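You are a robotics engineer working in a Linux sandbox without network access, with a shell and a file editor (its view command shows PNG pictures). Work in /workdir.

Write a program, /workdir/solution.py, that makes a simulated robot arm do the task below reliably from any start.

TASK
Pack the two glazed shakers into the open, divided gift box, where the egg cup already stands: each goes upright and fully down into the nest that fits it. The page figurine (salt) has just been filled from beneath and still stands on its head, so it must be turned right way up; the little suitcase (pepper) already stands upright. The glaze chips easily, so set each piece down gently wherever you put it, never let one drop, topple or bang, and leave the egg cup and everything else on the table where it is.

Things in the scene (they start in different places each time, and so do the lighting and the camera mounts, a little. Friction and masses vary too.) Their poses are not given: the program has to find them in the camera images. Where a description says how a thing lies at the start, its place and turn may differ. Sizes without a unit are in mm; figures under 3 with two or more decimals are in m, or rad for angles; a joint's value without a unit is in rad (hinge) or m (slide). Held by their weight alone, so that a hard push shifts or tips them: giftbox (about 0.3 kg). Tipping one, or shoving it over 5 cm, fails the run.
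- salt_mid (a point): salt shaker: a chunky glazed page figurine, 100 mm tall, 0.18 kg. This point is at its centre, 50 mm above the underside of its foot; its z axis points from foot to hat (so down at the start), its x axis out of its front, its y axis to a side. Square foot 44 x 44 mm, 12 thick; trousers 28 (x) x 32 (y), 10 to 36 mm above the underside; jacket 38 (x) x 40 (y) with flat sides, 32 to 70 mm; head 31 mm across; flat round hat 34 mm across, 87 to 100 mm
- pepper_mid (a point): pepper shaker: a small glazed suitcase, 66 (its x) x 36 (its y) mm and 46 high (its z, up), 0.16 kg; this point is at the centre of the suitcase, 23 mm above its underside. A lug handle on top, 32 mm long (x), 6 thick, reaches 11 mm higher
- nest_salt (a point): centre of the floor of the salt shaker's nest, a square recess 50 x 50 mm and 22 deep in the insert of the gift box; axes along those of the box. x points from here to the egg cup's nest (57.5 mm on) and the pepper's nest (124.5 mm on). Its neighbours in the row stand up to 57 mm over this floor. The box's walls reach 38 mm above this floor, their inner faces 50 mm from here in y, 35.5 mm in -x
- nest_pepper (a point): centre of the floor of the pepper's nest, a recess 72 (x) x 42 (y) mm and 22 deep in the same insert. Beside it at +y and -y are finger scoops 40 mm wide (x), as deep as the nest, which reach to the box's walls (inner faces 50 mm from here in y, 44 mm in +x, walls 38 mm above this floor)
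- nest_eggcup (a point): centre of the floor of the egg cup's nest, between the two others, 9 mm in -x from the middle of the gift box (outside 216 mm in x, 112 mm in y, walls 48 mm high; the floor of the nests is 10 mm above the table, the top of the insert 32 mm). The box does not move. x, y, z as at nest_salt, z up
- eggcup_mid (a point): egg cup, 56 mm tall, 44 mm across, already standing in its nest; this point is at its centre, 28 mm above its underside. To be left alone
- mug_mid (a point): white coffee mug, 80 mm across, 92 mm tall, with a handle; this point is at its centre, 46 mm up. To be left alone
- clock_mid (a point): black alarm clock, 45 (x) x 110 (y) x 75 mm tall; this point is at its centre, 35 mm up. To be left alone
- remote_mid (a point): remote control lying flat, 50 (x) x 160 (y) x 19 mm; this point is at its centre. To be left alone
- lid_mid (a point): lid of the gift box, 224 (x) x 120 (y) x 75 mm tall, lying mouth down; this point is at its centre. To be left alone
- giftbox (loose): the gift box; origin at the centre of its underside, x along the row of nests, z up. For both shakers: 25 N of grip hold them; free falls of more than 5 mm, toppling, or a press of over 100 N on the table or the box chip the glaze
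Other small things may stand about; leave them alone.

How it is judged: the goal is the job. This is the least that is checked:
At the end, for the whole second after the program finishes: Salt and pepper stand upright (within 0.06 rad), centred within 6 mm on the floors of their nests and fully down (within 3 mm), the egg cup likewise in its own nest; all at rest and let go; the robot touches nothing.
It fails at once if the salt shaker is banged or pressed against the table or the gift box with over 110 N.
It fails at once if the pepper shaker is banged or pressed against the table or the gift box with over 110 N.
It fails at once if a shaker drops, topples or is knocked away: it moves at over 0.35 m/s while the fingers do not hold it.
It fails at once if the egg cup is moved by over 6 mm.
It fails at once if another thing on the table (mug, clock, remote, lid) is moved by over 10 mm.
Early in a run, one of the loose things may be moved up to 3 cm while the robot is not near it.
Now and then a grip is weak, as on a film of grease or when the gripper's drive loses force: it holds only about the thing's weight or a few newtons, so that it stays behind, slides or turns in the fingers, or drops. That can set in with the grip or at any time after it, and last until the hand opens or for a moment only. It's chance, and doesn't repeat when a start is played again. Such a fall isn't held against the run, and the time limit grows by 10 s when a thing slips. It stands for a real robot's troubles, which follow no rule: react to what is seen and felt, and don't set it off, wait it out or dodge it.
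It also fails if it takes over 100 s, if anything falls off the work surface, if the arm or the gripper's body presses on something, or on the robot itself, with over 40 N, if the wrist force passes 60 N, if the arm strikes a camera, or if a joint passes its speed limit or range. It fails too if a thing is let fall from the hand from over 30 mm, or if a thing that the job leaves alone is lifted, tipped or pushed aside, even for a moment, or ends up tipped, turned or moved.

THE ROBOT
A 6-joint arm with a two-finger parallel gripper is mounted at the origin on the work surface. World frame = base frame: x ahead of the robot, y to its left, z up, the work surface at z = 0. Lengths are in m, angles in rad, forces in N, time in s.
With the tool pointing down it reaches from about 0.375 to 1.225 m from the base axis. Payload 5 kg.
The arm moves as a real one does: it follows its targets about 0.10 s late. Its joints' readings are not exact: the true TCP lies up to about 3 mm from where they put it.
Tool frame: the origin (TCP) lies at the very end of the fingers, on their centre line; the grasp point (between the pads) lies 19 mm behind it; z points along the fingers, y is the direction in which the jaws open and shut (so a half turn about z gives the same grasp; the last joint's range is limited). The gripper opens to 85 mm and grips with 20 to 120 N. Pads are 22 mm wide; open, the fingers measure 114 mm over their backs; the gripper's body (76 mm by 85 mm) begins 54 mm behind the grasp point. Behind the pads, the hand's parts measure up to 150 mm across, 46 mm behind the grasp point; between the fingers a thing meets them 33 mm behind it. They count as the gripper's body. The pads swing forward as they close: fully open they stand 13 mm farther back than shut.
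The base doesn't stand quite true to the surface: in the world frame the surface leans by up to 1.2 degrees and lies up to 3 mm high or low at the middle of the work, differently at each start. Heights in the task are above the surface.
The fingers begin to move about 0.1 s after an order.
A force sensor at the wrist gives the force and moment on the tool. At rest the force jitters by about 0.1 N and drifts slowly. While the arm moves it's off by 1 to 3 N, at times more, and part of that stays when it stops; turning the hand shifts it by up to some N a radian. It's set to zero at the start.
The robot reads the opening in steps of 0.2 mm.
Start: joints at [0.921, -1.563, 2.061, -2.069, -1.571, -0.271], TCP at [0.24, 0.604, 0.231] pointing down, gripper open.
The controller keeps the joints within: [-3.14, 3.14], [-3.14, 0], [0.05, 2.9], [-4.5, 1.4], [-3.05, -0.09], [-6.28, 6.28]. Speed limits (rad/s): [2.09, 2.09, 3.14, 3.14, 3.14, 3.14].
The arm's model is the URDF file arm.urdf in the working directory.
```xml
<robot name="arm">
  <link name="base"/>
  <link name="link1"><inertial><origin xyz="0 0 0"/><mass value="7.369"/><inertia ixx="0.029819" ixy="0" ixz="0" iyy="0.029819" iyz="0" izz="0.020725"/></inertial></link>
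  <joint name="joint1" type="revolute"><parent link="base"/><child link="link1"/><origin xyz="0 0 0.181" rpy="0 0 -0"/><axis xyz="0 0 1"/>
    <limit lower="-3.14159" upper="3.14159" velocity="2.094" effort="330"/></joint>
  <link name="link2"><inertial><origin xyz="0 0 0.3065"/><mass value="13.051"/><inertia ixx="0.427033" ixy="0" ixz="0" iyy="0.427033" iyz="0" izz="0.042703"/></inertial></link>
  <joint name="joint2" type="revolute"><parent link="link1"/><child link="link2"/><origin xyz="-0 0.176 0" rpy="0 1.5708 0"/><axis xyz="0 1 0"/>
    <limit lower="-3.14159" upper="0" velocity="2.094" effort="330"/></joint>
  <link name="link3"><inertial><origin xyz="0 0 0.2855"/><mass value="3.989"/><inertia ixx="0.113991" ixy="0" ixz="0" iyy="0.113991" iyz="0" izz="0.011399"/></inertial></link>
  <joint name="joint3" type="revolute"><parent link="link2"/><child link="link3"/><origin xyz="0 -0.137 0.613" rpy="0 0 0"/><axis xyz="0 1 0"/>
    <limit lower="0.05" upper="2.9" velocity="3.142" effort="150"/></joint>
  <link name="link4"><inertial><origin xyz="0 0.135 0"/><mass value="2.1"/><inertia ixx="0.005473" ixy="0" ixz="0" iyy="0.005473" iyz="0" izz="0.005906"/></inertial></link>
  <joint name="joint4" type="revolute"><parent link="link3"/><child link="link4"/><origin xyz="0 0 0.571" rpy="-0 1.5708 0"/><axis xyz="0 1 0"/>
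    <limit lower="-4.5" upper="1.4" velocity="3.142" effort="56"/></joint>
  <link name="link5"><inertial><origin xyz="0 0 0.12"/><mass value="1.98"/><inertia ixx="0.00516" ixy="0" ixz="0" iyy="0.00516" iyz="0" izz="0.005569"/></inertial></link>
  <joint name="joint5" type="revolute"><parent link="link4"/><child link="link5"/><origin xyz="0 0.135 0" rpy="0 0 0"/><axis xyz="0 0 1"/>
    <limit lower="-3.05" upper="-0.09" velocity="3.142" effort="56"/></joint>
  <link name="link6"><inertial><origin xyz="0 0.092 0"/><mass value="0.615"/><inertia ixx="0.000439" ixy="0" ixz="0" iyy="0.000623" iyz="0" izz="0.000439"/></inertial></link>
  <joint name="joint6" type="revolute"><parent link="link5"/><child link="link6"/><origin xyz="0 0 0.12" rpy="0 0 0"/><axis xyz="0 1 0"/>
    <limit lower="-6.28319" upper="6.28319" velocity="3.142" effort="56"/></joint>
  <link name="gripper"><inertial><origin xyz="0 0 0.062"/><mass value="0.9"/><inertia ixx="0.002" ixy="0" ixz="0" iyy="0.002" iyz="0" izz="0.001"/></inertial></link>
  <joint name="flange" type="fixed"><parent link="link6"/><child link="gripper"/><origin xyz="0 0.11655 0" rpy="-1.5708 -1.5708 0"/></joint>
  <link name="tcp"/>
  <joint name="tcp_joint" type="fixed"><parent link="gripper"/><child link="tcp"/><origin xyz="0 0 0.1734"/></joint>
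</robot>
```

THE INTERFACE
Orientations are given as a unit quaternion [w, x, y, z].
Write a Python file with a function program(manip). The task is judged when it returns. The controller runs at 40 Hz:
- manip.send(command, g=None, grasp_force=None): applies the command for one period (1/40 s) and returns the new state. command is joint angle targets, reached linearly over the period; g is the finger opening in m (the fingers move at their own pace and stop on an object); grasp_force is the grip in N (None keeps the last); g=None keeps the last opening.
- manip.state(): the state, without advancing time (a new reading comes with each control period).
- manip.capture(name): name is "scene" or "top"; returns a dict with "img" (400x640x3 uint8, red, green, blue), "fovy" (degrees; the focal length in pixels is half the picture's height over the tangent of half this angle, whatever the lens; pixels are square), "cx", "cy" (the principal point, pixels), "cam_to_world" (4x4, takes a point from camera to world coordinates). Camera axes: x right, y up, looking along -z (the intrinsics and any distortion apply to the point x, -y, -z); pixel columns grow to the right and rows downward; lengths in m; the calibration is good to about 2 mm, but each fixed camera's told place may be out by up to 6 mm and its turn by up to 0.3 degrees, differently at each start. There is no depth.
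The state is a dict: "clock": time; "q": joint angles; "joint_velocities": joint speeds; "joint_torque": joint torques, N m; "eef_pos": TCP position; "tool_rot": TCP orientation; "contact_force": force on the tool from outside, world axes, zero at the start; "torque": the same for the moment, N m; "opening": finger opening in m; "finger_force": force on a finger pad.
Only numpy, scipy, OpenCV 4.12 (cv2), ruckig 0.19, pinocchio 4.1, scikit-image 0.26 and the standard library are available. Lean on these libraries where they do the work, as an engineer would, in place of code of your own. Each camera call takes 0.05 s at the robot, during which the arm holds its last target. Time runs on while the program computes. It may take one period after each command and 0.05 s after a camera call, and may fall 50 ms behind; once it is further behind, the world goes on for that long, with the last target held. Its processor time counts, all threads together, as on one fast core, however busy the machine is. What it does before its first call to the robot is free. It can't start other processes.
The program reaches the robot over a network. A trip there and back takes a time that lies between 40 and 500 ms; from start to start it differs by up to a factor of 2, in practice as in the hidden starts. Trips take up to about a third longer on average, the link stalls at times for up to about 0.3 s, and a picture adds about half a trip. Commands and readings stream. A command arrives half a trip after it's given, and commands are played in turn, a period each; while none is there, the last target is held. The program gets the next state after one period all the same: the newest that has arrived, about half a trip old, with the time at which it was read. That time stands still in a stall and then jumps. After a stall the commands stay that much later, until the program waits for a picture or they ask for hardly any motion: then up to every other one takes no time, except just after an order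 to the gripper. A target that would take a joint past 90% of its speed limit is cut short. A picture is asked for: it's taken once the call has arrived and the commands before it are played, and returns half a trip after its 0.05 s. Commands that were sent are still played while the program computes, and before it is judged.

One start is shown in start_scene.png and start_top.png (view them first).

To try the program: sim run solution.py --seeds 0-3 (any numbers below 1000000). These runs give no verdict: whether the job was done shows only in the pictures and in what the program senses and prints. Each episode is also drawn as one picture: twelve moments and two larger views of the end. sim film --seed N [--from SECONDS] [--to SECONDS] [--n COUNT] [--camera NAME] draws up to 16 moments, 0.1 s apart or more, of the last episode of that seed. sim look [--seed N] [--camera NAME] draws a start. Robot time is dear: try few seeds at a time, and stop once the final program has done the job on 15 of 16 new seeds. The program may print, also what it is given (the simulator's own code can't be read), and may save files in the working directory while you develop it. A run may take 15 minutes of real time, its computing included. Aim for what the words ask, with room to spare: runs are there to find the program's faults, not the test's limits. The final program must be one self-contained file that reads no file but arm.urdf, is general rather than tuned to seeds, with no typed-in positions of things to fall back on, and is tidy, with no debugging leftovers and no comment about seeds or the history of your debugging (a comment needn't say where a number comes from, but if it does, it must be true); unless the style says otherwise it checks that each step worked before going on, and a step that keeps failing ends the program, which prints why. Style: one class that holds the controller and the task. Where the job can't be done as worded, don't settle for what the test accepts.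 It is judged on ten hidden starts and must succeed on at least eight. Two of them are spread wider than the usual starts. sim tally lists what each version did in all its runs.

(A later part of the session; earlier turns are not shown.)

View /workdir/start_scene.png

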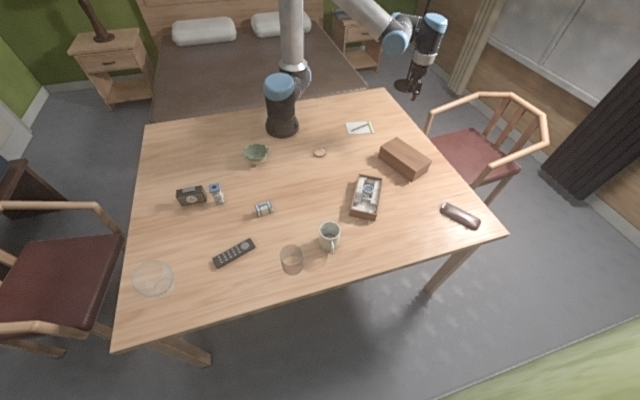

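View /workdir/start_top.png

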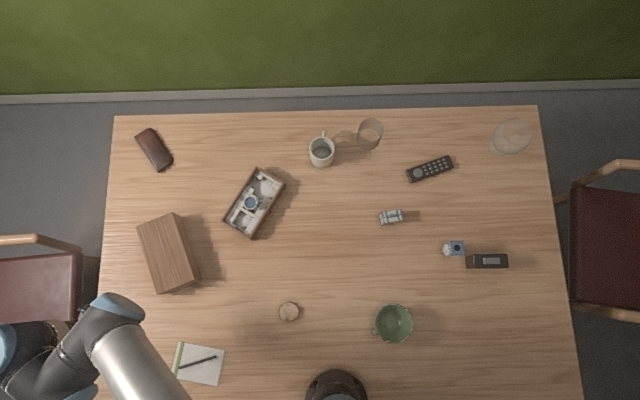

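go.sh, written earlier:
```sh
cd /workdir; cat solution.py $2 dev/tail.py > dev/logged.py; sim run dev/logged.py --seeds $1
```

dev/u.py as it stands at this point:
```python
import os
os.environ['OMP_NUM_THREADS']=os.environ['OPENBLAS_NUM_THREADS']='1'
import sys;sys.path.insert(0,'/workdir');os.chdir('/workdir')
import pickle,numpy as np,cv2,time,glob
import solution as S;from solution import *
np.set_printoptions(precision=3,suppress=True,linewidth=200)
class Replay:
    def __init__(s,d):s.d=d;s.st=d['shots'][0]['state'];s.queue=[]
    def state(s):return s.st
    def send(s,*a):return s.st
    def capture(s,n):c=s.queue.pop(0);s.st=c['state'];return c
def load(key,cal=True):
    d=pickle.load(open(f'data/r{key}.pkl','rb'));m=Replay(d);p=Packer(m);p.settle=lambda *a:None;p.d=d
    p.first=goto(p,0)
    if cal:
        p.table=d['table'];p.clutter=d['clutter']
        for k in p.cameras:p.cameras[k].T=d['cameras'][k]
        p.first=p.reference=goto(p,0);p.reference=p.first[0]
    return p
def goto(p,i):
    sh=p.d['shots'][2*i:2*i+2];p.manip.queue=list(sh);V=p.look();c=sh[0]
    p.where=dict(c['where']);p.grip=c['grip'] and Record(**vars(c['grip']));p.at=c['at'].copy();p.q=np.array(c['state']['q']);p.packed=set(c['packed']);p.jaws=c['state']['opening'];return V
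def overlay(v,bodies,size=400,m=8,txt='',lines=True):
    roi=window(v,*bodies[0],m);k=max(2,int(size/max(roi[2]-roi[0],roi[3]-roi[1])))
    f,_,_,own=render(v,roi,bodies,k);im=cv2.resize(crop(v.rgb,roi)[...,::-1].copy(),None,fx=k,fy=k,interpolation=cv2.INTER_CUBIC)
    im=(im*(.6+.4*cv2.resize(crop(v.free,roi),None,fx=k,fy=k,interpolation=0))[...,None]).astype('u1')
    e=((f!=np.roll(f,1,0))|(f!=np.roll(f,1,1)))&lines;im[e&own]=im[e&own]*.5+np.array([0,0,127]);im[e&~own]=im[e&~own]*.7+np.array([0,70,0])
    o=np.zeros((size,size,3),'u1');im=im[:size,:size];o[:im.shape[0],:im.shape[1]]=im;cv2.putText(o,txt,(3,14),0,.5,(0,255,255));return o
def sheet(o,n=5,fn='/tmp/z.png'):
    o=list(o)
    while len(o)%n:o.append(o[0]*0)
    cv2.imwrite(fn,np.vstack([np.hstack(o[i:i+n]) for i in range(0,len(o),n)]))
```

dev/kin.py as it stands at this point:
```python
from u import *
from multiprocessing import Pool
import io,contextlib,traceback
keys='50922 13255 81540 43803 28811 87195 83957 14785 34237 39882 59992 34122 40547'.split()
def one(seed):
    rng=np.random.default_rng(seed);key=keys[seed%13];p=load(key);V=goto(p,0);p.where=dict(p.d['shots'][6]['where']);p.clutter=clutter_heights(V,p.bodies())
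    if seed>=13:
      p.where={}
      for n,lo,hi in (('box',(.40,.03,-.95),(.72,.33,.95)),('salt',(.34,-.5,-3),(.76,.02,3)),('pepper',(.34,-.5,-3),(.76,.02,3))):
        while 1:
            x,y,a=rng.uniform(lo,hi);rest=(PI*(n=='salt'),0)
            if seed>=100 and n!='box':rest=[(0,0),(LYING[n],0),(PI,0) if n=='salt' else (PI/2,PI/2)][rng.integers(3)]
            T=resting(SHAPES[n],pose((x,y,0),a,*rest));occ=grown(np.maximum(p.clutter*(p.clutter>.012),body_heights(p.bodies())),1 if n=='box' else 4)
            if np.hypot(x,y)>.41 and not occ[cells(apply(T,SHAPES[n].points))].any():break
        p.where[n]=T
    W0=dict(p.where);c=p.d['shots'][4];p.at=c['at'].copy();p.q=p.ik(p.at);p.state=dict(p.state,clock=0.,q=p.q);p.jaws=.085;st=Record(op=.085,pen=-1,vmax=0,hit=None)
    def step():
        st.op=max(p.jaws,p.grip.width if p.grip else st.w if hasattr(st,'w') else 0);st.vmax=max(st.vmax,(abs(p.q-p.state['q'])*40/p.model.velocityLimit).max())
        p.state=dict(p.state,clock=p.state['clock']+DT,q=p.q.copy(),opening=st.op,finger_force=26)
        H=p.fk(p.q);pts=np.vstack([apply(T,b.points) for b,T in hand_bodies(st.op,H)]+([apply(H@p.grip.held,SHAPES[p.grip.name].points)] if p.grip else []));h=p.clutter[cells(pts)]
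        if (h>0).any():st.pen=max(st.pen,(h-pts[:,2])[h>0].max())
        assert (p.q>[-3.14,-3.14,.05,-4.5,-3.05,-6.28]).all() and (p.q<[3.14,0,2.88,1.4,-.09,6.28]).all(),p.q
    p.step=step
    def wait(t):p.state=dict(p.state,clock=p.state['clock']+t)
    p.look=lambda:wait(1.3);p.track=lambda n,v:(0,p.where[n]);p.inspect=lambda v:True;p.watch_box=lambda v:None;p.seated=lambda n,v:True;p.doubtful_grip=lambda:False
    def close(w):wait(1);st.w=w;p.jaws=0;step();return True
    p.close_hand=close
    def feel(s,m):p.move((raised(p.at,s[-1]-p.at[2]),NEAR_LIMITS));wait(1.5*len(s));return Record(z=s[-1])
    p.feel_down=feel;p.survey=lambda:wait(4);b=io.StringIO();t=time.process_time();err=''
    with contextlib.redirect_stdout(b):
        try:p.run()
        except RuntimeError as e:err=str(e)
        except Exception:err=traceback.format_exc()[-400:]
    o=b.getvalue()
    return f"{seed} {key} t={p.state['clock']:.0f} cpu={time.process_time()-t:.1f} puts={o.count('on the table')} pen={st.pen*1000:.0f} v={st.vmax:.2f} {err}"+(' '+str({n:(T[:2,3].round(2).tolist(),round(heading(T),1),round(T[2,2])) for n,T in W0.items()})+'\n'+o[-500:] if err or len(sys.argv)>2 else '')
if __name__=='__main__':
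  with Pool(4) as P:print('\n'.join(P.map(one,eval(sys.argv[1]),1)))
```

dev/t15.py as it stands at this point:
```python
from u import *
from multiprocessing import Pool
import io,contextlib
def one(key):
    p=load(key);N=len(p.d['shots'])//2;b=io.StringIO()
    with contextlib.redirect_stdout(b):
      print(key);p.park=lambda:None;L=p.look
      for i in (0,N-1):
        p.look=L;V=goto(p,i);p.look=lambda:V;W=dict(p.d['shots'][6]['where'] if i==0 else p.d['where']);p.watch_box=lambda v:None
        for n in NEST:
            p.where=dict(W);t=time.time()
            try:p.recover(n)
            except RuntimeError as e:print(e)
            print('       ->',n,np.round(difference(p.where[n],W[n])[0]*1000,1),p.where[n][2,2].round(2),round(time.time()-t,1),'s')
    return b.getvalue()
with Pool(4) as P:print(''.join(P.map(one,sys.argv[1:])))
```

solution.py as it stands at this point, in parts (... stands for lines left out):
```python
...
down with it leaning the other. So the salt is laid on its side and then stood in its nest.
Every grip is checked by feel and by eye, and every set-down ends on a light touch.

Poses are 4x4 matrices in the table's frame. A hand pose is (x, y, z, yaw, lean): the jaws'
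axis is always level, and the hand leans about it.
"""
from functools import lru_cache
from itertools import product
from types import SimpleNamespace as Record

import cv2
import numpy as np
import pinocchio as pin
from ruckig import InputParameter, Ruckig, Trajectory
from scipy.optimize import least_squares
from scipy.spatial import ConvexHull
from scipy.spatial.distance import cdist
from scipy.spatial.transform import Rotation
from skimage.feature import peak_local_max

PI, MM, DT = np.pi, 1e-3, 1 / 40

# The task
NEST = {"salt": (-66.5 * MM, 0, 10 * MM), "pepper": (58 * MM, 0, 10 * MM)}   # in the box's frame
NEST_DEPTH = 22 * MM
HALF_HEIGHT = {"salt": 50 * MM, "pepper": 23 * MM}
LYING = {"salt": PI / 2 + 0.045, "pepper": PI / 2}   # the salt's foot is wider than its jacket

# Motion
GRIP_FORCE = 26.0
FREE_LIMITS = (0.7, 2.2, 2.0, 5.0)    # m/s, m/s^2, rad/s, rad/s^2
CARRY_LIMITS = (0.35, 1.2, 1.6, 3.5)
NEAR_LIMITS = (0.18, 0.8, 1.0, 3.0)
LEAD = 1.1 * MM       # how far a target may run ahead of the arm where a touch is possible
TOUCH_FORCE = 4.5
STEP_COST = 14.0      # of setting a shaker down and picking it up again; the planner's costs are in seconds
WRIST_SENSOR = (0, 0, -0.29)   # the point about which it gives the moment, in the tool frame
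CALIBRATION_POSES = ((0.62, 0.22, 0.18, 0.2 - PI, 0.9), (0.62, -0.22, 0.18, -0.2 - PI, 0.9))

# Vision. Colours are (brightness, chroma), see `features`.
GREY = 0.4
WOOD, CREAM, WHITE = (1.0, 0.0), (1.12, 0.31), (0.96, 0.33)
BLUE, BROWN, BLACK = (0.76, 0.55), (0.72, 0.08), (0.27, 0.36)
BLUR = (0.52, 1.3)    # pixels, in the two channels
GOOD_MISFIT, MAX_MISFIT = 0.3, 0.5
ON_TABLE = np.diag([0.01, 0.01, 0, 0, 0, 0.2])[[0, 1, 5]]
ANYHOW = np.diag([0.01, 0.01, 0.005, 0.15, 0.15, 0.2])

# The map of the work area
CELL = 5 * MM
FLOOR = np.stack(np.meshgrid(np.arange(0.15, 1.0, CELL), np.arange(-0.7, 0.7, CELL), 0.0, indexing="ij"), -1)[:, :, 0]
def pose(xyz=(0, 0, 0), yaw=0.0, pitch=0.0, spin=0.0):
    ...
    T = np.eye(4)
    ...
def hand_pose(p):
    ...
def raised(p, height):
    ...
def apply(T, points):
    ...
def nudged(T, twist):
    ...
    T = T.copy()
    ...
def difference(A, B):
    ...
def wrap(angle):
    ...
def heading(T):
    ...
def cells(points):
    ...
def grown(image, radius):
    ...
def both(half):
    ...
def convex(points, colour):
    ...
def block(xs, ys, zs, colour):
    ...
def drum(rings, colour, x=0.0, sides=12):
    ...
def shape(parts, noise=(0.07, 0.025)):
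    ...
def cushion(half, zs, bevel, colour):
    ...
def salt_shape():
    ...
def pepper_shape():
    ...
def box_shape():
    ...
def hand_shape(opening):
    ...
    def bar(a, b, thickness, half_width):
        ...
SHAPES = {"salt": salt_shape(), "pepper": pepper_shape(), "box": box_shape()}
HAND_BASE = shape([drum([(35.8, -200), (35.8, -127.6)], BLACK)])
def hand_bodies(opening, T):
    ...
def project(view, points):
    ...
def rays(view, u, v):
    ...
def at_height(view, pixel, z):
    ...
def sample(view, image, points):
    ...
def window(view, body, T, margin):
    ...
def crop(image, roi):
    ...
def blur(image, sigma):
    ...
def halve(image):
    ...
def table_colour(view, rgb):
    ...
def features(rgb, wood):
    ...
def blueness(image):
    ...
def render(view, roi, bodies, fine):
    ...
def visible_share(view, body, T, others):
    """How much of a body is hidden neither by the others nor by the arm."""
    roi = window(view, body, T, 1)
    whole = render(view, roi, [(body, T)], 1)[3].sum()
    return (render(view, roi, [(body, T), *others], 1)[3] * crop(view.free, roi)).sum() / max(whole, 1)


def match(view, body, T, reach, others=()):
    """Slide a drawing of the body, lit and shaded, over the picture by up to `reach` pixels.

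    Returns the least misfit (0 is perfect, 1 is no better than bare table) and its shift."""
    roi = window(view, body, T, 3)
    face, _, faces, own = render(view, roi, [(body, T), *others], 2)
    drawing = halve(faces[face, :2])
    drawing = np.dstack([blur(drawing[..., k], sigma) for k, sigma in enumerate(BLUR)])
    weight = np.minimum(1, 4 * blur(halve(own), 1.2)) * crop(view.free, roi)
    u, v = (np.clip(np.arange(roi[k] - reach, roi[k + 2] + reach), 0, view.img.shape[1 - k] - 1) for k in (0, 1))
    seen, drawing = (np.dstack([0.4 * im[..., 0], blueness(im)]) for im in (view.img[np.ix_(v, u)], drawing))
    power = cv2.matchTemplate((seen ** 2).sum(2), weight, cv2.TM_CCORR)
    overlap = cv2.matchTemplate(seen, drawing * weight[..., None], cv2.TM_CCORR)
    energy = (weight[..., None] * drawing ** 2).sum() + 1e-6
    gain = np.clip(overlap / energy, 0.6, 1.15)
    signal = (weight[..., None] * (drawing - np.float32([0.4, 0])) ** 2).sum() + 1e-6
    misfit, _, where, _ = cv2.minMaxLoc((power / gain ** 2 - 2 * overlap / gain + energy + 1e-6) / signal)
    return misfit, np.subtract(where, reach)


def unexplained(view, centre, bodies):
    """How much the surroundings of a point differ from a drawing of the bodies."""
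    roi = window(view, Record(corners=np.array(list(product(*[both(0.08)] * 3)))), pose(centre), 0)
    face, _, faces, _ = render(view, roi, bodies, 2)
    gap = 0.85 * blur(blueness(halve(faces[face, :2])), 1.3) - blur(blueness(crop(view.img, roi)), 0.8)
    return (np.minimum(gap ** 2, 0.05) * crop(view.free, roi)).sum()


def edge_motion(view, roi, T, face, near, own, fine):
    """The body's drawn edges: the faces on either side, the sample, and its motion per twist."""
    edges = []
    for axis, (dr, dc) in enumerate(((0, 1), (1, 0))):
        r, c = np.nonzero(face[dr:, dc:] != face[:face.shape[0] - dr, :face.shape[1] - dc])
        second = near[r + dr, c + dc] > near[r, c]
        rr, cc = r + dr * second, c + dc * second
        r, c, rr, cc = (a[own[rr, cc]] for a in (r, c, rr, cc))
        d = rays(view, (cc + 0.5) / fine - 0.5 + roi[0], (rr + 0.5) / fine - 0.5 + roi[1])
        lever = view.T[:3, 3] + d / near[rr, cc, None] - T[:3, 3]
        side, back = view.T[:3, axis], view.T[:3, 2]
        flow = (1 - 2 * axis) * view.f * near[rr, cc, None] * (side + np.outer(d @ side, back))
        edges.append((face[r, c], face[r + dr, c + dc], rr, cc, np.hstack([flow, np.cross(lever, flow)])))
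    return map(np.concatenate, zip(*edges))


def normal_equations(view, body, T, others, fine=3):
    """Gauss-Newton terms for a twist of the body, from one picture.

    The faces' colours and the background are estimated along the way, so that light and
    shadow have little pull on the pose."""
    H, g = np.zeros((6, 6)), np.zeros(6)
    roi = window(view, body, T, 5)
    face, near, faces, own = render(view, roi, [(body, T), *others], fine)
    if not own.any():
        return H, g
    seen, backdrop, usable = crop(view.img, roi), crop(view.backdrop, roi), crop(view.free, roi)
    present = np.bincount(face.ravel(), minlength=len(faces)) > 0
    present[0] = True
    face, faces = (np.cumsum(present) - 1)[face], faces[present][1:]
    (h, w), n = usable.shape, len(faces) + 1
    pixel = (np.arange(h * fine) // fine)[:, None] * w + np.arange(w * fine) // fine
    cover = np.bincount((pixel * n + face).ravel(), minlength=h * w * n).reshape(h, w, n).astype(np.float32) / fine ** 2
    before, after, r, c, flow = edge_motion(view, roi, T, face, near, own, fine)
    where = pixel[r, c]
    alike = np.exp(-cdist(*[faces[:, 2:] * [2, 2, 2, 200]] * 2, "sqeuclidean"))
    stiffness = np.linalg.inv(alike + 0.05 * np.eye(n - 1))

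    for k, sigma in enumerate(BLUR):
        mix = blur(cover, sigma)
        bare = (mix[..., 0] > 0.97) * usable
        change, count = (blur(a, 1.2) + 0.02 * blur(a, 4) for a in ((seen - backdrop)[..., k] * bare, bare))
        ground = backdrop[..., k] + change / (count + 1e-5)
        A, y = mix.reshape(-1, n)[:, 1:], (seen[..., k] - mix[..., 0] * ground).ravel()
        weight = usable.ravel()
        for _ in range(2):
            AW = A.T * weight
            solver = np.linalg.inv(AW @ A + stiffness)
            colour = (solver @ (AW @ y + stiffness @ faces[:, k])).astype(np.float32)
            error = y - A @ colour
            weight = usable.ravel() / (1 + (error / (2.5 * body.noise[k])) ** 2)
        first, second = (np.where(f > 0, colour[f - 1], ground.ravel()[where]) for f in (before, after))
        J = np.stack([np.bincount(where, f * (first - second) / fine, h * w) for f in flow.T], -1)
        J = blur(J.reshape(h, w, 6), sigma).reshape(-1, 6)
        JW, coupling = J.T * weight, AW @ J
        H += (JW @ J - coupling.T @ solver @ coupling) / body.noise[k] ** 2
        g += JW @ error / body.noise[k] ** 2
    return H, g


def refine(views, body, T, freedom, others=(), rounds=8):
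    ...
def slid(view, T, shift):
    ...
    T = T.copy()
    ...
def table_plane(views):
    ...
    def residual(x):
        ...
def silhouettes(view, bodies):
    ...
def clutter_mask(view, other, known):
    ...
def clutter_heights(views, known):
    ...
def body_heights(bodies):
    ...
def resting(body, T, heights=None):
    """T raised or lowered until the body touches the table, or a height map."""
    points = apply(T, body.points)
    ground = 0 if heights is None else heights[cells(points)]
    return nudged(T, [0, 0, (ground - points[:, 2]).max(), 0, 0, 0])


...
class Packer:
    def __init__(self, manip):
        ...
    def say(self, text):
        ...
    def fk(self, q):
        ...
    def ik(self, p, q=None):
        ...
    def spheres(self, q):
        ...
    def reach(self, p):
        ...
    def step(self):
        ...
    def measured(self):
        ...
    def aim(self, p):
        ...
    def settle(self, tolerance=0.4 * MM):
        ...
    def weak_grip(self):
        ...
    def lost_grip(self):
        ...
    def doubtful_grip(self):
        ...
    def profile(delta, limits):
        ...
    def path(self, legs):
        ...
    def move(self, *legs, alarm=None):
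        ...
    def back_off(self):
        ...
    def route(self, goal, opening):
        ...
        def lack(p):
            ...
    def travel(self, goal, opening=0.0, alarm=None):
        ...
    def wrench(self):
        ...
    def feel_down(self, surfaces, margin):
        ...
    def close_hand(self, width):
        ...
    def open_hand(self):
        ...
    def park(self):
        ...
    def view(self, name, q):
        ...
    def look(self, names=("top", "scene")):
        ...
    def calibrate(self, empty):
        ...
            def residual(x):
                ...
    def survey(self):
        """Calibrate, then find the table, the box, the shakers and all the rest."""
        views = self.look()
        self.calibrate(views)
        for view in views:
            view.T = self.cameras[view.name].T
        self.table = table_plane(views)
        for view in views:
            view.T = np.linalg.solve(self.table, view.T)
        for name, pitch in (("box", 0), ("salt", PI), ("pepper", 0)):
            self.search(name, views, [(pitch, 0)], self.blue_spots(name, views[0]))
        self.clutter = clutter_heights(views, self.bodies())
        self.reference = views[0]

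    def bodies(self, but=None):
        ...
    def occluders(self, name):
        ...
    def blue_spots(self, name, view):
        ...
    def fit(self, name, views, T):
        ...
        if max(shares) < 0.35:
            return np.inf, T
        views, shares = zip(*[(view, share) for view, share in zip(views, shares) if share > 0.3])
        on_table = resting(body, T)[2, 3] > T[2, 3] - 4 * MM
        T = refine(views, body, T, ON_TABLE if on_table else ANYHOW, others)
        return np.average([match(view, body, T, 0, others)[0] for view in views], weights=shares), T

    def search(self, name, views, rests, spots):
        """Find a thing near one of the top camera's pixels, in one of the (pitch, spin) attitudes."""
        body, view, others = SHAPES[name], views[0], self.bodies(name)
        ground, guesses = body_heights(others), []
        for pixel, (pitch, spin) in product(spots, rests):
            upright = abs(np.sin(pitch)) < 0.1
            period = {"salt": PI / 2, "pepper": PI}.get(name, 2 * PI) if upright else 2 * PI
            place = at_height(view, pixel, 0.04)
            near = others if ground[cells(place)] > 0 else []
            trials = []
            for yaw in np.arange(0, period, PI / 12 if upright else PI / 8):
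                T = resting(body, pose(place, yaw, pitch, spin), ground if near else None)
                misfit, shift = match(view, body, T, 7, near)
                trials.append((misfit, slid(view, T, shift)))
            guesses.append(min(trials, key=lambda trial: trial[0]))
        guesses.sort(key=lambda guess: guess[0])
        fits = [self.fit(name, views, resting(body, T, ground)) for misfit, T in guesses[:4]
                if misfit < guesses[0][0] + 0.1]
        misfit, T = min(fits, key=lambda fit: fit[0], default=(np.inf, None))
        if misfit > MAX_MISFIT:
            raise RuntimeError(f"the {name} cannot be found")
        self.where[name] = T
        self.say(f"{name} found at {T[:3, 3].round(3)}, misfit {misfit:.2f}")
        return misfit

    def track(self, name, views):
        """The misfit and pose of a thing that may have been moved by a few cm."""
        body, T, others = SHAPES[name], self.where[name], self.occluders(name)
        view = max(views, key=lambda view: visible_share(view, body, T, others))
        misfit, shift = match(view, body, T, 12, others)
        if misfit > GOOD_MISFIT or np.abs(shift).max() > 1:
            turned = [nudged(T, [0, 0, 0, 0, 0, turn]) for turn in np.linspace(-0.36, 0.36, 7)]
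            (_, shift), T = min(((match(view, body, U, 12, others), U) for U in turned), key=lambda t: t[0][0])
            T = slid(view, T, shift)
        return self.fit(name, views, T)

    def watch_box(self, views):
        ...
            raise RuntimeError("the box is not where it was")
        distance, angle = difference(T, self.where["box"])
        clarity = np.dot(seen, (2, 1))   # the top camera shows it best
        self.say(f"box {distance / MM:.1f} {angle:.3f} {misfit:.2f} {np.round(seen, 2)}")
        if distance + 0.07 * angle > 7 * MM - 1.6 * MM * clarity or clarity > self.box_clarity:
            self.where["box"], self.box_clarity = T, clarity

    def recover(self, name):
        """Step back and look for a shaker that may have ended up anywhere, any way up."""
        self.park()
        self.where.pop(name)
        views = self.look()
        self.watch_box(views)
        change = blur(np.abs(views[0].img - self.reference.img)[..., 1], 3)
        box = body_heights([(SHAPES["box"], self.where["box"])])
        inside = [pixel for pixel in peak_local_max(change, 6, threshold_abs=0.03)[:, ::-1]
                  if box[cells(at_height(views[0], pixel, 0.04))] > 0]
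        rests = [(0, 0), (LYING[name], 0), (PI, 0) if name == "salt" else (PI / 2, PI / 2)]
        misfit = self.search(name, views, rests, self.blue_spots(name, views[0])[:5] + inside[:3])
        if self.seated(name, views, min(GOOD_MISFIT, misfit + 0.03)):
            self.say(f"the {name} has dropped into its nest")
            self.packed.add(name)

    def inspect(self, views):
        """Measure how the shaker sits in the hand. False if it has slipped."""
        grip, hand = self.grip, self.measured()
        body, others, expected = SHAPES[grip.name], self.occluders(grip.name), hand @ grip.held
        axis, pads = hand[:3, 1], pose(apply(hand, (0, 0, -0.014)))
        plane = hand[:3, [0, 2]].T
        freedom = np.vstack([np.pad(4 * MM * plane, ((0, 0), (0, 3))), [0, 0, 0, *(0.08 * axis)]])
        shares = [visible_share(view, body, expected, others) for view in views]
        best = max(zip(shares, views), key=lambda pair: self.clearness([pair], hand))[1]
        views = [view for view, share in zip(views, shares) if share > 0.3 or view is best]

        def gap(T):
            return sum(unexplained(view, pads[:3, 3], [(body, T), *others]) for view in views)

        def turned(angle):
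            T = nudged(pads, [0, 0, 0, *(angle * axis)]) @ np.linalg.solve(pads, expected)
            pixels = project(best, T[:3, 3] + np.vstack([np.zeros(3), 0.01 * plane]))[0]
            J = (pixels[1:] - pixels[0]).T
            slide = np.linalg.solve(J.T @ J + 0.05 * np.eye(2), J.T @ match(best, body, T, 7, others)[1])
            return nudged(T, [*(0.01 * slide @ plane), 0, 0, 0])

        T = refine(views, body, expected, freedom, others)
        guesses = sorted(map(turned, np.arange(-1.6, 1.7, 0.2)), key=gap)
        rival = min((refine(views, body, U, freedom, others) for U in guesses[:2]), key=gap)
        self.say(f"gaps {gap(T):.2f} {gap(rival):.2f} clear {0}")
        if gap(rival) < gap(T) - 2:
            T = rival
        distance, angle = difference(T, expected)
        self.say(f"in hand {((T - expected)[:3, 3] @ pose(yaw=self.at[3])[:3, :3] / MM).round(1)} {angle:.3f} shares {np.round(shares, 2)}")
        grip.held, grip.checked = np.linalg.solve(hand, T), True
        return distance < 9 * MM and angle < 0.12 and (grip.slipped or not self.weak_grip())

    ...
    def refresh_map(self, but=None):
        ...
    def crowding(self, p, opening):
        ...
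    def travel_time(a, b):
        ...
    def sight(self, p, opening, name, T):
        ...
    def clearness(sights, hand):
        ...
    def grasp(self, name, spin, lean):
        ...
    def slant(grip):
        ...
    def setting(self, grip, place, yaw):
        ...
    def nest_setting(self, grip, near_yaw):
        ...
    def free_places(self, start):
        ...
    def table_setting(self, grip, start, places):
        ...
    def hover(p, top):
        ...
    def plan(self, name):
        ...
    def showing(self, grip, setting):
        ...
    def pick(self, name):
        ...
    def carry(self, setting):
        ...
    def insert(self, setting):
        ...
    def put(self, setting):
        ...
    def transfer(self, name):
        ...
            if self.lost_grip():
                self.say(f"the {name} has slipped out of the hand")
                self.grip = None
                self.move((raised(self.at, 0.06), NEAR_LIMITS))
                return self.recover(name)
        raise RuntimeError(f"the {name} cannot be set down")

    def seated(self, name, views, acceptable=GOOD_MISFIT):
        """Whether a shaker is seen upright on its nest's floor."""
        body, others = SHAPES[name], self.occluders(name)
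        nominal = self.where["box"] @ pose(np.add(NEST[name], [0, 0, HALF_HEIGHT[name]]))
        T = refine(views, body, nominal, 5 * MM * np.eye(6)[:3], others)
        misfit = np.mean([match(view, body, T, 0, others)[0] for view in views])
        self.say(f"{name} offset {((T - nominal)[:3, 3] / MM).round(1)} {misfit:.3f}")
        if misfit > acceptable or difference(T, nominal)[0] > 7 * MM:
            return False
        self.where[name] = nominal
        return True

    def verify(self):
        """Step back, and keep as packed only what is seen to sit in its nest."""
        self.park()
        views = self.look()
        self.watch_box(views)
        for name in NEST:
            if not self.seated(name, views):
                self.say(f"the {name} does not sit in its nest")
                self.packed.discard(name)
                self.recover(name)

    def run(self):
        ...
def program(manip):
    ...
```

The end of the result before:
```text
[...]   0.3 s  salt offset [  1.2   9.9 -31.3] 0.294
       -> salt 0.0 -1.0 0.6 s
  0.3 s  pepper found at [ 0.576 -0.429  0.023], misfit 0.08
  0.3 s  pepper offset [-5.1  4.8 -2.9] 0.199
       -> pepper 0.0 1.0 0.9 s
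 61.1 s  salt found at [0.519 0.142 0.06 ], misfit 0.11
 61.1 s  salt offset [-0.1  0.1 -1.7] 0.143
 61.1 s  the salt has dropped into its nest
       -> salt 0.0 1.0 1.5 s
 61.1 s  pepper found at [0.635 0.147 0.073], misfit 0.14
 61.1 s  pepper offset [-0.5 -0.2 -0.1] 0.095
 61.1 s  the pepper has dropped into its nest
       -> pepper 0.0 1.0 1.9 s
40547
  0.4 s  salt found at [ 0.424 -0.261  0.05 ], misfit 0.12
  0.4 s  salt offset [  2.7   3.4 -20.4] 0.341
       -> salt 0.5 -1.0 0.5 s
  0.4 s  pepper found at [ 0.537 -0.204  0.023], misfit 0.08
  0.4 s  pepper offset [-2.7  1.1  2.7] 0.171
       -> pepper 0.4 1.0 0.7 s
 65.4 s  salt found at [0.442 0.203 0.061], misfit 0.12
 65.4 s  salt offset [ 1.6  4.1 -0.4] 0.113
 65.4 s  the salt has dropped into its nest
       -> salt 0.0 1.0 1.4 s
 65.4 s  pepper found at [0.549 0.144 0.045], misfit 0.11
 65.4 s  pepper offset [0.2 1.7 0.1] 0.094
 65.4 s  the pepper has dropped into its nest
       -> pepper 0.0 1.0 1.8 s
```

```bash
cd /workdir; python3 - <<'E'
s=open('solution.py').read()
def rep(a,b,new):
    global s
    i=s.index(a);j=s.index(b,i);s=s[:i]+new+s[j:]
def sub(a,b):
    global s
    assert a in s,a
    s=s.replace(a,b)
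sub("def edge_motion",'''def evidence(view, before, body, T, others):
    """How much better a drawing of the body explains its pixels than an earlier picture does."""
    roi = window(view, body, T, 3)
    face, _, faces, own = render(view, roi, [(body, T), *others], 2)
    drawing, seen = blurred_drawing(face, faces), crop(view.img, roi)
    errors = [np.minimum((seen - image) ** 2 @ [0.2, 1], 0.03) for image in (crop(before.img, roi), drawing)]
    return ((errors[0] - 0.7 * errors[1]) * halve(own) * crop(view.free, roi)).sum()


def edge_motion''')
sub("def match(view",'''def blurred_drawing(face, faces):
    """What the camera would make of a rendering with 2 x 2 samples to a pixel."""
    drawing = halve(faces[face, :2])
    return np.dstack([blur(drawing[..., k], sigma) for k, sigma in enumerate(BLUR)])


def match(view''')
sub('''    drawing = halve(faces[face, :2])
    drawing = np.dstack([blur(drawing[..., k], sigma) for k, sigma in enumerate(BLUR)])
    weight''','''    drawing = blurred_drawing(face, faces)
    weight''')
sub('''    ground = 0 if heights is None else heights[cells(points)]
''','''    ground = 0 if heights is None else heights[cells(0.85 * points + 0.15 * T[:3, 3])]
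''')
sub('''or a height map."""''','''or a height map (with some play)."""''')
sub("        self.reference = views[0]\n","        self.first_views = views\n")
sub('''            self.search(name, views, [(pitch, 0)], self.blue_spots(name, views[0]))
''','''            misfit, self.where[name] = self.search(name, views, [(pitch, 0)], self.blue_spots(name, views[0]))[0]
            if misfit > MAX_MISFIT:
                raise RuntimeError(f"the {name} cannot be found")
            self.say(f"{name} found at {self.where[name][:3, 3].round(3)} {misfit:.2f}")
''')
rep("    def search(self","    def track(self",'''    def search(self, name, views, rests, spots, count=4):
        """Fits of a thing near some of the top camera's pixels, in the (pitch, spin) attitudes
        given, as (misfit, pose) with the best first."""
        body, view, others = SHAPES[name], views[0], self.bodies(name)
        ground, guesses = body_heights(others), []
        for pixel, (pitch, spin) in product(spots, rests):
            upright = abs(np.sin(pitch)) < 0.1
            period = {"salt": PI / 2, "pepper": PI}.get(name, 2 * PI) if upright else 2 * PI
            place = at_height(view, pixel, 0.04)
            near = others if ground[cells(place)] > 0 else []
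            trials = []
            for yaw in np.arange(0, period, PI / 12 if upright else PI / 8):
                T = resting(body, pose(place, yaw, pitch, spin), ground if near else None)
                misfit, shift = match(view, body, T, 7, near)
                trials.append((misfit, slid(view, T, shift)))
            guesses.append(min(trials, key=first))
        guesses.sort(key=first)
        fits = [self.fit(name, views, resting(body, T, ground)) for misfit, T in guesses[:count]
                if misfit < guesses[0][0] + 0.15]
        return sorted(fits, key=first) or [(np.inf, np.eye(4))]

''')
rep("    def recover(self","    def inspect(self",'''    def newness(self, name, views, T):
        """The evidence for a shaker at T, against the pictures of the empty box."""
        return sum(evidence(view, before, SHAPES[name], T, self.bodies(name))
                   for view, before in zip(views, self.first_views))

    def seated(self, name, views):
        """A shaker's pose if it is seen upright on its nest's floor, or None."""
        body, others = SHAPES[name], self.occluders(name)
        nominal = self.where["box"] @ pose(np.add(NEST[name], [0, 0, HALF_HEIGHT[name]]))
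        T = refine(views, body, nominal, 5 * MM * np.eye(6)[:3], others)
        misfit = np.mean([match(view, body, T, 0, others)[0] for view in views])
        self.say(f"{name} offset {((T - nominal)[:3, 3] / MM).round(1)} {misfit:.3f} {self.newness(name, views, T):.2f}")
        if misfit < GOOD_MISFIT and difference(T, nominal)[0] < 7 * MM and self.newness(name, views, T) > 0:
            return T
        return None

    def recover(self, name):
        """Step back and look for a shaker that may have ended up anywhere, any way up."""
        self.park()
        self.where.pop(name)
        views = self.look()
        self.watch_box(views)
        rests = [(0, 0), (LYING[name], 0), (PI, 0) if name == "salt" else (PI / 2, PI / 2)]
        misfit, T = self.search(name, views, rests, self.blue_spots(name, views[0]))[0]
        self.say(f"on table {misfit:.2f}")
        if misfit > 0.6 * GOOD_MISFIT:
            top, box = views[0], [(SHAPES["box"], self.where["box"])]
            change = (top.img - self.first_views[0].img) ** 2 @ [0.2, 1]
            change *= silhouettes(top, box) > silhouettes(top, [(SHAPES[n], self.where[n]) for n in self.packed])
            spots = peak_local_max(blur(np.minimum(change, 0.03), 4), 5, threshold_abs=0.003, num_peaks=2)[:, ::-1]
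            nested = self.seated(name, views)
            options = [(1.3 * self.newness(name, views, nested), nested)] if nested is not None else []
            options += [(self.newness(name, views, U), U) for m, U in self.search(name, views, rests, spots, 6) if m < MAX_MISFIT]
            gain, U = max(options, key=first, default=(0, None))
            self.say(f"in box {[round(o[0], 2) for o in options]}")
            if gain > 0.5:
                misfit, T = 0, U
            if T is nested:
                self.packed.add(name)
        if misfit > MAX_MISFIT:
            raise RuntimeError(f"the {name} cannot be found")
        self.where[name] = T
        self.say(f"{name} found {'in its nest' if name in self.packed else f'at {T[:3, 3].round(3)}'} {T[2,2]:.2f}")

''')
rep("    def seated(self, name, views, acc","    def verify","")
sub("            if not self.seated(name, views):","            if self.seated(name, views) is None:")
import re
s=re.sub(r"key=lambda (\w+): \1\[0\]\)","key=first)",s)
sub("from itertools import product\n","from itertools import product\nfrom operator import itemgetter\n")
sub("PI, MM, DT = np.pi, 1e-3, 1 / 40\n","PI, MM, DT = np.pi, 1e-3, 1 / 40\nfirst = itemgetter(0)\n")
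sub("first, second = (np.where(f > 0","near_side, far_side = (np.where(f > 0");sub("f * (first - second) / fine","f * (near_side - far_side) / fine")
s=s.replace("near_side","one").replace("far_side","other")
open('solution.py','w').write(s)
E
sed -i 's/p.first=p.reference=goto(p,0);p.reference=p.first\[0\]/p.first_views=goto(p,0)/' dev/u.py; sed -i 's/p.seated=lambda n,v:True/p.seated=lambda n,v:1/' dev/kin.py
sed -i 's/p.where=dict(W);t=time.time()/p.where=dict(W);p.packed=set(NEST)-{n} if i else set();p.seated(n,V);t=time.time()/' dev/t15.py
python3 dev/t15.py 34237 39882 59992 34122 40547
```

```text
34237
  0.4 s  salt offset [  3.   -0.7 -25.4] 0.324 -3.82
  0.4 s  on table 0.09
  0.4 s  salt found at [ 0.608 -0.18   0.05 ] -1.00
       -> salt 1.0 -1.0 0.6 s
  0.4 s  pepper offset [-4.2 -3.3  4.6] 0.174 -5.05
  0.4 s  on table 0.09
  0.4 s  pepper found at [ 0.495 -0.323  0.023] 1.00
       -> pepper 0.1 1.0 1.3 s
 45.2 s  salt offset [-0.3  0.7 -0.2] 0.124 5.77
 45.2 s  on table 0.33
 45.2 s  salt offset [-0.3  0.7 -0.2] 0.124 5.77
 45.2 s  in box [np.float64(7.5), np.float64(5.64), np.float64(-1.59), np.float64(0.47), np.float64(-2.0), np.float64(-1.05), np.float64(-2.42)]
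 45.2 s  salt found in its nest 1.00
       -> salt 0.8 1.0 3.5 s
 45.2 s  pepper offset [ 0.8 -0.8  0.5] 0.078 8.03
 45.2 s  on table 0.39
 45.2 s  pepper offset [ 0.8 -0.8  0.5] 0.078 8.03
 45.2 s  in box [np.float64(10.44), np.float64(7.8), np.float64(4.8), np.float64(7.24), np.float64(-3.44), np.float64(0.21), np.float64(-1.57)]
 45.2 s  pepper found in its nest 1.00
       -> pepper 1.3 1.0 3.4 s
39882
  0.3 s  salt offset [  7.1   0.1 -29.7] 0.200 -3.88
  0.3 s  on table 0.10
  0.3 s  salt found at [ 0.558 -0.315  0.05 ] -1.00
       -> salt 0.2 -1.0 0.7 s
  0.3 s  pepper offset [ 4.2  0.1 -4.7] 0.215 -5.13
  0.3 s  on table 0.12
  0.3 s  pepper found at [ 0.671 -0.22   0.023] 1.00
       -> pepper 0.1 1.0 1.2 s
 41.4 s  salt offset [ 0.4  0.5 -0.4] 0.184 4.81
 41.4 s  on table 0.31
 41.4 s  salt offset [ 0.4  0.5 -0.4] 0.184 4.81
 41.4 s  in box [np.float64(6.26), np.float64(4.81), np.float64(-0.6), np.float64(2.28), np.float64(3.11), np.float64(-1.61)]
 41.4 s  salt found in its nest 1.00
       -> salt 0.7 1.0 2.0 s
 41.4 s  pepper offset [-0.7 -0.2 -0.2] 0.082 6.50
 41.4 s  on table 0.27
 41.4 s  pepper offset [-0.7 -0.2 -0.2] 0.082 6.50
 41.4 s  in box [np.float64(8.45), np.float64(6.54), np.float64(4.16), np.float64(4.12), np.float64(0.88), np.float64(2.43), np.float64(1.26)]
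 41.4 s  pepper found in its nest 1.00
       -> pepper 0.8 1.0 2.9 s
59992
  0.3 s  salt offset [  3.3   3.8 -16.7] 0.422 -4.06
  0.3 s  on table 0.09
  0.3 s  salt found at [ 0.602 -0.051  0.05 ] -1.00
       -> salt 0.0 -1.0 0.7 s
  0.3 s  pepper offset [-3.   1.1  9.6] 0.206 -4.35
  0.3 s  on table 0.11
  0.3 s  pepper found at [ 0.537 -0.3    0.023] 1.00
       -> pepper 0.4 1.0 1.3 s
 42.9 s  salt offset [ 0.6  0.9 -2. ] 0.137 5.06
 42.9 s  on table 0.33
 42.9 s  salt offset [ 0.6  0.9 -2. ] 0.137 5.06
 42.9 s  in box [np.float64(6.58), np.float64(4.78), np.float64(4.43), np.float64(2.99), np.float64(3.48), np.float64(-1.77), np.float64(-1.77)]
 42.9 s  salt found in its nest 1.00
       -> salt 2.2 1.0 2.4 s
 42.9 s  pepper offset [ 0.8  0.1 -0.2] 0.130 6.46
 42.9 s  on table 0.42
 42.9 s  pepper offset [ 0.8  0.1 -0.2] 0.130 6.46
 42.9 s  in box [np.float64(8.4), np.float64(5.97), np.float64(4.09), np.float64(5.95), np.float64(-0.67), np.float64(-0.63), np.float64(0.63)]
 42.9 s  pepper found in its nest 1.00
       -> pepper 0.8 1.0 2.4 s
34122
  0.3 s  salt offset [  1.2   9.9 -31.3] 0.294 -3.41
  0.3 s  on table 0.15
  0.3 s  salt found at [ 0.696 -0.114  0.05 ] -1.00
       -> salt 0.0 -1.0 0.7 s
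  0.3 s  pepper offset [-5.1  4.8 -2.9] 0.199 -3.97
  0.3 s  on table 0.08
  0.3 s  pepper found at [ 0.576 -0.429  0.023] 1.00
       -> pepper 0.0 1.0 0.7 s
 61.1 s  salt offset [-0.1  0.1 -1.7] 0.143 4.88
 61.1 s  on table 0.35
 61.1 s  salt offset [-0.1  0.1 -1.7] 0.143 4.88
 61.1 s  in box [np.float64(6.35), np.float64(4.91), np.float64(0.08), np.float64(0.38), np.float64(1.26), np.float64(3.36), np.float64(-1.96)]
 61.1 s  salt found in its nest 1.00
       -> salt 1.7 1.0 2.0 s
 61.1 s  pepper offset [-0.5 -0.2 -0.1] 0.095 5.67
 61.1 s  on table 0.52
 61.1 s  pepper offset [-0.5 -0.2 -0.1] 0.095 5.67
 61.1 s  in box [np.float64(7.37), np.float64(5.35), np.float64(5.15), np.float64(3.31), np.float64(-0.2), np.float64(-0.79)]
 61.1 s  pepper found in its nest 1.00
       -> pepper 0.5 1.0 2.2 s
40547
  0.4 s  salt offset [  2.7   3.4 -20.4] 0.341 -3.82
  0.4 s  on table 0.12
  0.4 s  salt found at [ 0.424 -0.261  0.05 ] -1.00
       -> salt 0.5 -1.0 0.5 s
  0.4 s  pepper offset [-2.7  1.1  2.7] 0.171 -4.32
  0.4 s  on table 0.08
  0.4 s  pepper found at [ 0.537 -0.204  0.023] 1.00
       -> pepper 0.4 1.0 0.9 s
 65.4 s  salt offset [ 1.6  4.1 -0.4] 0.113 5.51
 65.4 s  on table 0.34
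 65.4 s  salt offset [ 1.6  4.1 -0.4] 0.113 5.51
 65.4 s  in box [np.float64(7.16), np.float64(5.52), np.float64(2.48), np.float64(4.28), np.float64(2.08), np.float64(0.32), np.float64(1.04)]
 65.4 s  salt found in its nest 1.00
       -> salt 4.5 1.0 2.2 s
 65.4 s  pepper offset [0.2 1.7 0.1] 0.094 6.34
 65.4 s  on table 0.39
 65.4 s  pepper offset [0.2 1.7 0.1] 0.094 6.34
 65.4 s  in box [np.float64(8.24), np.float64(6.0), np.float64(6.45), np.float64(2.7), np.float64(0.97), np.float64(1.56)]
 65.4 s  pepper found in its nest 1.00
       -> pepper 1.7 1.0 2.2 s
```

```bash
cd /workdir; sed -i 's/self.newness(name, views, T) > 0:/self.newness(name, views, T) > MIN_EVIDENCE:/; s/if gain > 0.5:/if gain > MIN_EVIDENCE:/; s/^GOOD_MISFIT, MAX_MISFIT = 0.3, 0.5/&\nMIN_EVIDENCE = 1.5/' solution.py
cat > dev/drop.py <<'E'


class Dev(Packer):
    plan_ = None; n = -1; last = None; k = 0
    def step(self):
        if self.grip and self.grip is not self.last:
            self.last = self.grip; self.n += 1; self.k = 0
            if self.plan_ is None:
                rng = np.random.default_rng(int(abs(self.cameras['top'].T[0, 3]) * 1e7))
                self.plan_ = {int(g): (int(rng.uniform(20, 230)), int(rng.choice([3, 4, 14]))) for g in rng.choice(3, 2, replace=False)}
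        self.k += 1; a, n = self.plan_.get(self.n, (-99, 0)) if self.plan_ else (-99, 0)
        if self.grip and a <= self.k < a + n:
            if self.k == a: self.say(f"#### FORCED {n} at {self.at.round(3)}"); self.w = self.state['opening']
            j = self.jaws; self.jaws = self.w + 0.002; super().step(); self.jaws = j
        else: super().step()
E
bash dev/go.sh 13-18 dev/drop.py | grep -v -e drawn -e gaps -e ' box [0-9]' | cut -c1-170
```

```text
seed 13: ran (13.57 s, 1.1 s of it while the program computed)
  peaks (forces smoothed over 0.04 s; joint_speed as a share of its limit): {'wrist_N': 46.51, 'joint_speed': 0.73}
  printed:
      3.6 s  box found at [0.539 0.154 0.   ] 0.16
      3.6 s  salt found at [ 0.535 -0.29   0.05 ] 0.19
      3.6 s  pepper found at [ 0.656 -0.106  0.023] 0.09
      5.8 s  track 0.0011 0.020 0.13 pick [ 0.543 -0.288  0.084 -2.84   0.7  ] set [ 0.558 -0.185  0.013 -2.317 -0.826]
     10.1 s  in hand [ 1.9 -0.  -2.1] 0.031 shares [0.98 0.91]
     11.8 s  #### FORCED 3 at [ 0.56  -0.183  0.049 -2.317 -0.857]
     12.0 s  touch None
     12.0 s  the salt does not land where it should
     12.2 s  stopped: the hand met something unexpected
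    log 44668
seed 14: stopped at 14.08 s: the force at the wrist passed 60 N (14.08 s, 1.87 s of it while the program computed)
  peaks (forces smoothed over 0.04 s; joint_speed as a share of its limit): {'wrist_N': 64.26, 'joint_speed': 0.72}
  printed:
      4.3 s  box found at [0.487 0.246 0.   ] 0.20
      4.3 s  salt found at [ 0.525 -0.379  0.05 ] 0.10
      4.3 s  pepper found at [ 0.577 -0.104  0.023] 0.13
      7.0 s  track 0.0004 0.023 0.14 pick [ 0.533 -0.379  0.084 -3.159  0.7  ] set [ 0.55  -0.283  0.013 -2.635 -0.826]
     11.2 s  in hand [-2.7  0.  -3.9] 0.019 shares [0.99 0.78]
     13.6 s  #### FORCED 3 at [ 0.548 -0.285  0.05  -2.635 -0.845]
     13.9 s  touch None
     13.9 s  the salt does not land where it should
     14.0 s  stopped: the hand met something unexpected
    log 48591
seed 15: ran (35.74 s, 3.18 s of it while the program computed)
  peaks (forces smoothed over 0.04 s; joint_speed as a share of its limit): {'wrist_N': 49.88, 'joint_speed': 0.75}
  printed:
      3.8 s  box found at [0.441 0.272 0.   ] 0.17
      3.8 s  salt found at [ 0.461 -0.3    0.05 ] 0.12
      3.8 s  pepper found at [ 0.525 -0.094  0.023] 0.09
      7.0 s  track 0.0266 0.034 0.14 pick [ 0.469 -0.301  0.084 -3.24   0.7  ] set [ 0.491 -0.271  0.013 -2.717 -0.826]
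      7.0 s  the salt has moved by 27 mm
      8.1 s  track 0.0002 0.024 0.14 pick [ 0.457 -0.324  0.084 -3.206  0.7  ] set [ 0.481 -0.27   0.013 -2.683 -0.826]
     10.5 s  #### FORCED 14 at [ 0.463 -0.309  0.104 -3.372  0.268]
     11.4 s  the salt has slipped out of the hand
     14.7 s  on table 0.14
     14.7 s  salt found at [ 0.49  -0.292  0.02 ] -0.04
     17.8 s  track 0.0008 0.009 0.21 pick [ 0.489 -0.292  0.016 -3.074  0.   ] set [ 0.484 -0.241  0.016 -2.55   0.   ]
     21.5 s  in hand [-2.6  0.   2.1] 0.000 shares [0.04 0.65]
     24.4 s  touch 2.288472069294053
     24.9 s  the salt is set down on the table
     26.8 s  track 0.0024 0.015 0.26 pick [ 0.489 -0.238  0.016 -2.55   0.85 ] set [ 0.38   0.309  0.056 -3.686 -0.766]
     31.8 s  in hand [-2.  -0.  -1.3] 0.008 shares [0.   0.79]
     33.0 s  #### FORCED 3 at [ 0.42   0.181  0.124 -2.889 -0.762]
     33.4 s  touch False
     33.4 s  the salt does not land where it should
     34.4 s  stopped: the hand met something unexpected
    log 88235
seed 16: ran (56.19 s, 4.11 s of it while the program computed)
  peaks (forces smoothed over 0.04 s; joint_speed as a share of its limit): {'wrist_N': 19.79, 'joint_speed': 0.74}
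  printed:
      3.7 s  box found at [0.593 0.206 0.   ] 0.20
      3.7 s  salt found at [ 0.472 -0.322  0.05 ] 0.10
      3.7 s  pepper found at [ 0.482 -0.038  0.023] 0.14
      6.6 s  track 0.0297 0.031 0.14 pick [ 0.481 -0.322  0.084 -3.151  0.7  ] set [ 0.52  -0.228  0.013 -2.627 -0.826]
      6.6 s  the salt has moved by 30 mm
      7.7 s  track 0.0004 0.007 0.12 pick [ 0.481 -0.292  0.084 -3.119  0.7  ] set [ 0.524 -0.182  0.013 -2.596 -0.826]
     11.6 s  in hand [ 1.1 -0.  -0.1] 0.022 shares [0.43 0.86]
     14.7 s  #### FORCED 14 at [ 0.525 -0.182  0.015 -2.596 -0.804]
     14.9 s  touch 0.9565766083425263
     15.3 s  the salt is set down on the table
     17.6 s  track 0.0012 0.015 0.25 pick [ 0.499 -0.198  0.015 -2.596  0.85 ] set [ 0.523  0.219  0.056 -3.323 -0.766]
     22.1 s  in hand [-0.3  0.   1.1] 0.006 shares [0.76 0.81]
     22.9 s  #### FORCED 3 at [ 0.554 -0.154  0.1   -1.816 -0.765]
     23.4 s  touch False
     23.4 s  the salt does not land where it should
     23.4 s  the salt has slipped out of the hand
     26.1 s  on table 0.16
     26.1 s  salt found at [ 0.559 -0.123  0.05 ] 1.00
     28.8 s  track 0.0012 0.129 0.18 pick [ 0.559 -0.123  0.054 -2.995  0.   ] set [ 0.528  0.218  0.064 -3.323  0.   ]
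     33.2 s  in hand [ 0.1 -0.  -0.1] 0.000 shares [0.   0.64]
     39.0 s  touch 0.3282219483507903
     39.4 s  the salt is in its nest
     41.5 s  track 0.0007 0.031 0.19 pick [ 0.482 -0.038  0.027 -3.828  0.   ] set [ 0.65   0.196  0.037 -3.323  0.   ]
     44.9 s  in hand [-0.  -0.   0.3] 0.009 shares [0.   0.67]
     52.0 s  touch -6.665486721041128
     52.4 s  the pepper is in its nest
     54.6 s  salt offset [ 0.5 -0.3 -1.6] 0.188 6.06
     54.6 s  pepper offset [-0.2 -0.9 -0.6] 0.110 7.91
     54.6 s  both shakers are packed
    log 92161
seed 17: ran (50.39 s, 3.14 s of it while the program computed)
  peaks (forces smoothed over 0.04 s; joint_speed as a share of its limit): {'wrist_N': 50.5, 'joint_speed': 0.75}
  printed:
      3.6 s  box found at [0.547 0.196 0.   ] 0.20
      3.6 s  salt found at [ 0.586 -0.263  0.05 ] 0.18
      3.6 s  pepper found at [ 0.514 -0.071  0.023] 0.13
      5.7 s  track 0.0004 0.010 0.13 pick [ 0.594 -0.262  0.084 -3.041  0.7  ] set [ 0.613 -0.235  0.013 -2.517 -0.826]
      8.3 s  #### FORCED 3 at [ 0.602 -0.251  0.103 -2.618  0.093]
      9.0 s  the salt has slipped out of the hand
     12.0 s  on table 0.13
     12.0 s  salt found at [ 0.598 -0.248  0.02 ] -0.04
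     15.9 s  track 0.0003 0.003 0.19 pick [ 0.601 -0.246  0.016 -2.527  0.85 ] set [ 0.477  0.208  0.056 -3.299 -0.766]
     20.1 s  in hand [-3.7 -0.  -2.4] 0.012 shares [0.75 0.81]
     26.7 s  touch 0.2017326059310237
     27.1 s  the salt is in its nest
     29.4 s  track 0.0225 0.004 0.16 pick [ 0.514 -0.071  0.027 -2.696  0.   ] set [ 0.605  0.187  0.037 -3.299  0.   ]
     29.4 s  the pepper has moved by 23 mm
     30.4 s  track 0.0002 0.001 0.15 pick [ 0.529 -0.054  0.027 -2.7    0.   ] set [ 0.605  0.187  0.037 -3.299  0.   ]
     33.5 s  in hand [-0.2  0.   3. ] 0.026 shares [0.   0.65]
     37.3 s  #### FORCED 14 at [ 0.604  0.187  0.052 -3.299  0.026]
     38.1 s  touch 6.7659628480711556
     38.1 s  the pepper does not land where it should
     40.8 s  in hand [-2.7 -0.  -3.7] 0.041 shares [0.   0.63]
     45.9 s  touch 4.126115228290927
     46.2 s  the pepper is in its nest
     48.8 s  salt offset [1.5 0.4 0.4] 0.155 5.69
     48.8 s  pepper offset [0.8 0.2 0.9] 0.098 8.05
     48.8 s  both shakers are packed
    log 30736
seed 18: ran (72.23 s, 5.88 s of it while the program computed)
  peaks (forces smoothed over 0.04 s; joint_speed as a share of its limit): {'wrist_N': 20.71, 'joint_speed': 0.75}
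  printed:
      4.1 s  box found at [0.58  0.131 0.   ] 0.22
      4.1 s  salt found at [ 0.523 -0.422  0.05 ] 0.15
      4.1 s  pepper found at [ 0.57  -0.152  0.023] 0.17
      6.6 s  track 0.0003 0.000 0.20 pick [ 0.531 -0.422  0.084 -3.212  0.7  ] set [ 0.561 -0.335  0.013 -2.688 -0.826]
     10.5 s  in hand [-1.1 -0.  -3. ] 0.007 shares [0.99 0.81]
     11.4 s  #### FORCED 4 at [ 0.561 -0.335  0.101 -3.436 -0.828]
     11.9 s  touch False
     11.9 s  the salt does not land where it should
     11.9 s  the salt has slipped out of the hand
     15.0 s  on table 0.21
     15.0 s  salt offset [  0.2  -1.  -16.6] 0.384 -3.65
     15.0 s  in box []
     15.0 s  salt found at [ 0.561 -0.364  0.02 ] -0.04
     18.6 s  track 0.0012 0.021 0.27 pick [ 0.56  -0.364  0.016 -2.284  0.   ] set [ 0.504 -0.291  0.016 -2.284  0.   ]
     22.1 s  in hand [-1.5  0.   3.3] 0.007 shares [0.03 0.68]
     23.0 s  #### FORCED 14 at [ 0.503 -0.292  0.067 -2.196 -0.006]
     23.4 s  touch False
     23.4 s  the salt does not land where it should
     23.9 s  the salt has slipped out of the hand
     27.3 s  on table 0.22
     27.3 s  salt offset [  0.2  -1.2 -16.6] 0.383 -3.67
     27.3 s  in box []
     27.3 s  salt found at [ 0.499 -0.303  0.02 ] -0.04
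     32.1 s  the salt is not seen clearly where it was 0.31
     36.4 s  on table 0.22
     36.4 s  salt offset [  0.2  -1.3 -16.4] 0.384 -3.66
     36.4 s  in box []
     36.4 s  salt found at [ 0.499 -0.303  0.02 ] -0.04
     41.3 s  track 0.0006 0.005 0.31 pick [ 0.503 -0.3    0.016 -2.461  0.85 ] set [ 0.517  0.165  0.056 -3.638 -0.766]
     46.2 s  in hand [-6.7  0.   2.7] 0.012 shares [0.   0.77]
     50.3 s  the salt met the rim at [-26.   7.   0.] 23.3
     51.7 s  the salt met the rim at [-24.   9.   0.] 23.2
     55.0 s  touch 2.326937121430936
     55.4 s  the salt is in its nest
     57.9 s  track 0.0157 0.017 0.10 pick [ 0.57  -0.152  0.027 -4.862  0.   ] set [ 0.631  0.104  0.037 -3.638  0.   ]
     57.9 s  the pepper has moved by 16 mm
     58.8 s  track 0.0007 0.020 0.13 pick [ 0.586 -0.151  0.027 -4.879  0.   ] set [ 0.631  0.104  0.037 -3.638  0.   ]
     61.9 s  in hand [ 0.6 -0.   1.8] 0.003 shares [0.   0.67]
     67.5 s  touch 1.8708314711095366
     68.0 s  the pepper is in its nest
     70.5 s  salt offset [-2.6  1.5  1.9] 0.160 5.37
     70.5 s  pepper offset [ 2.2 -0.4  2.5] 0.122 7.75
     70.5 s  both shakers are packed
    log 38914
6 run
```

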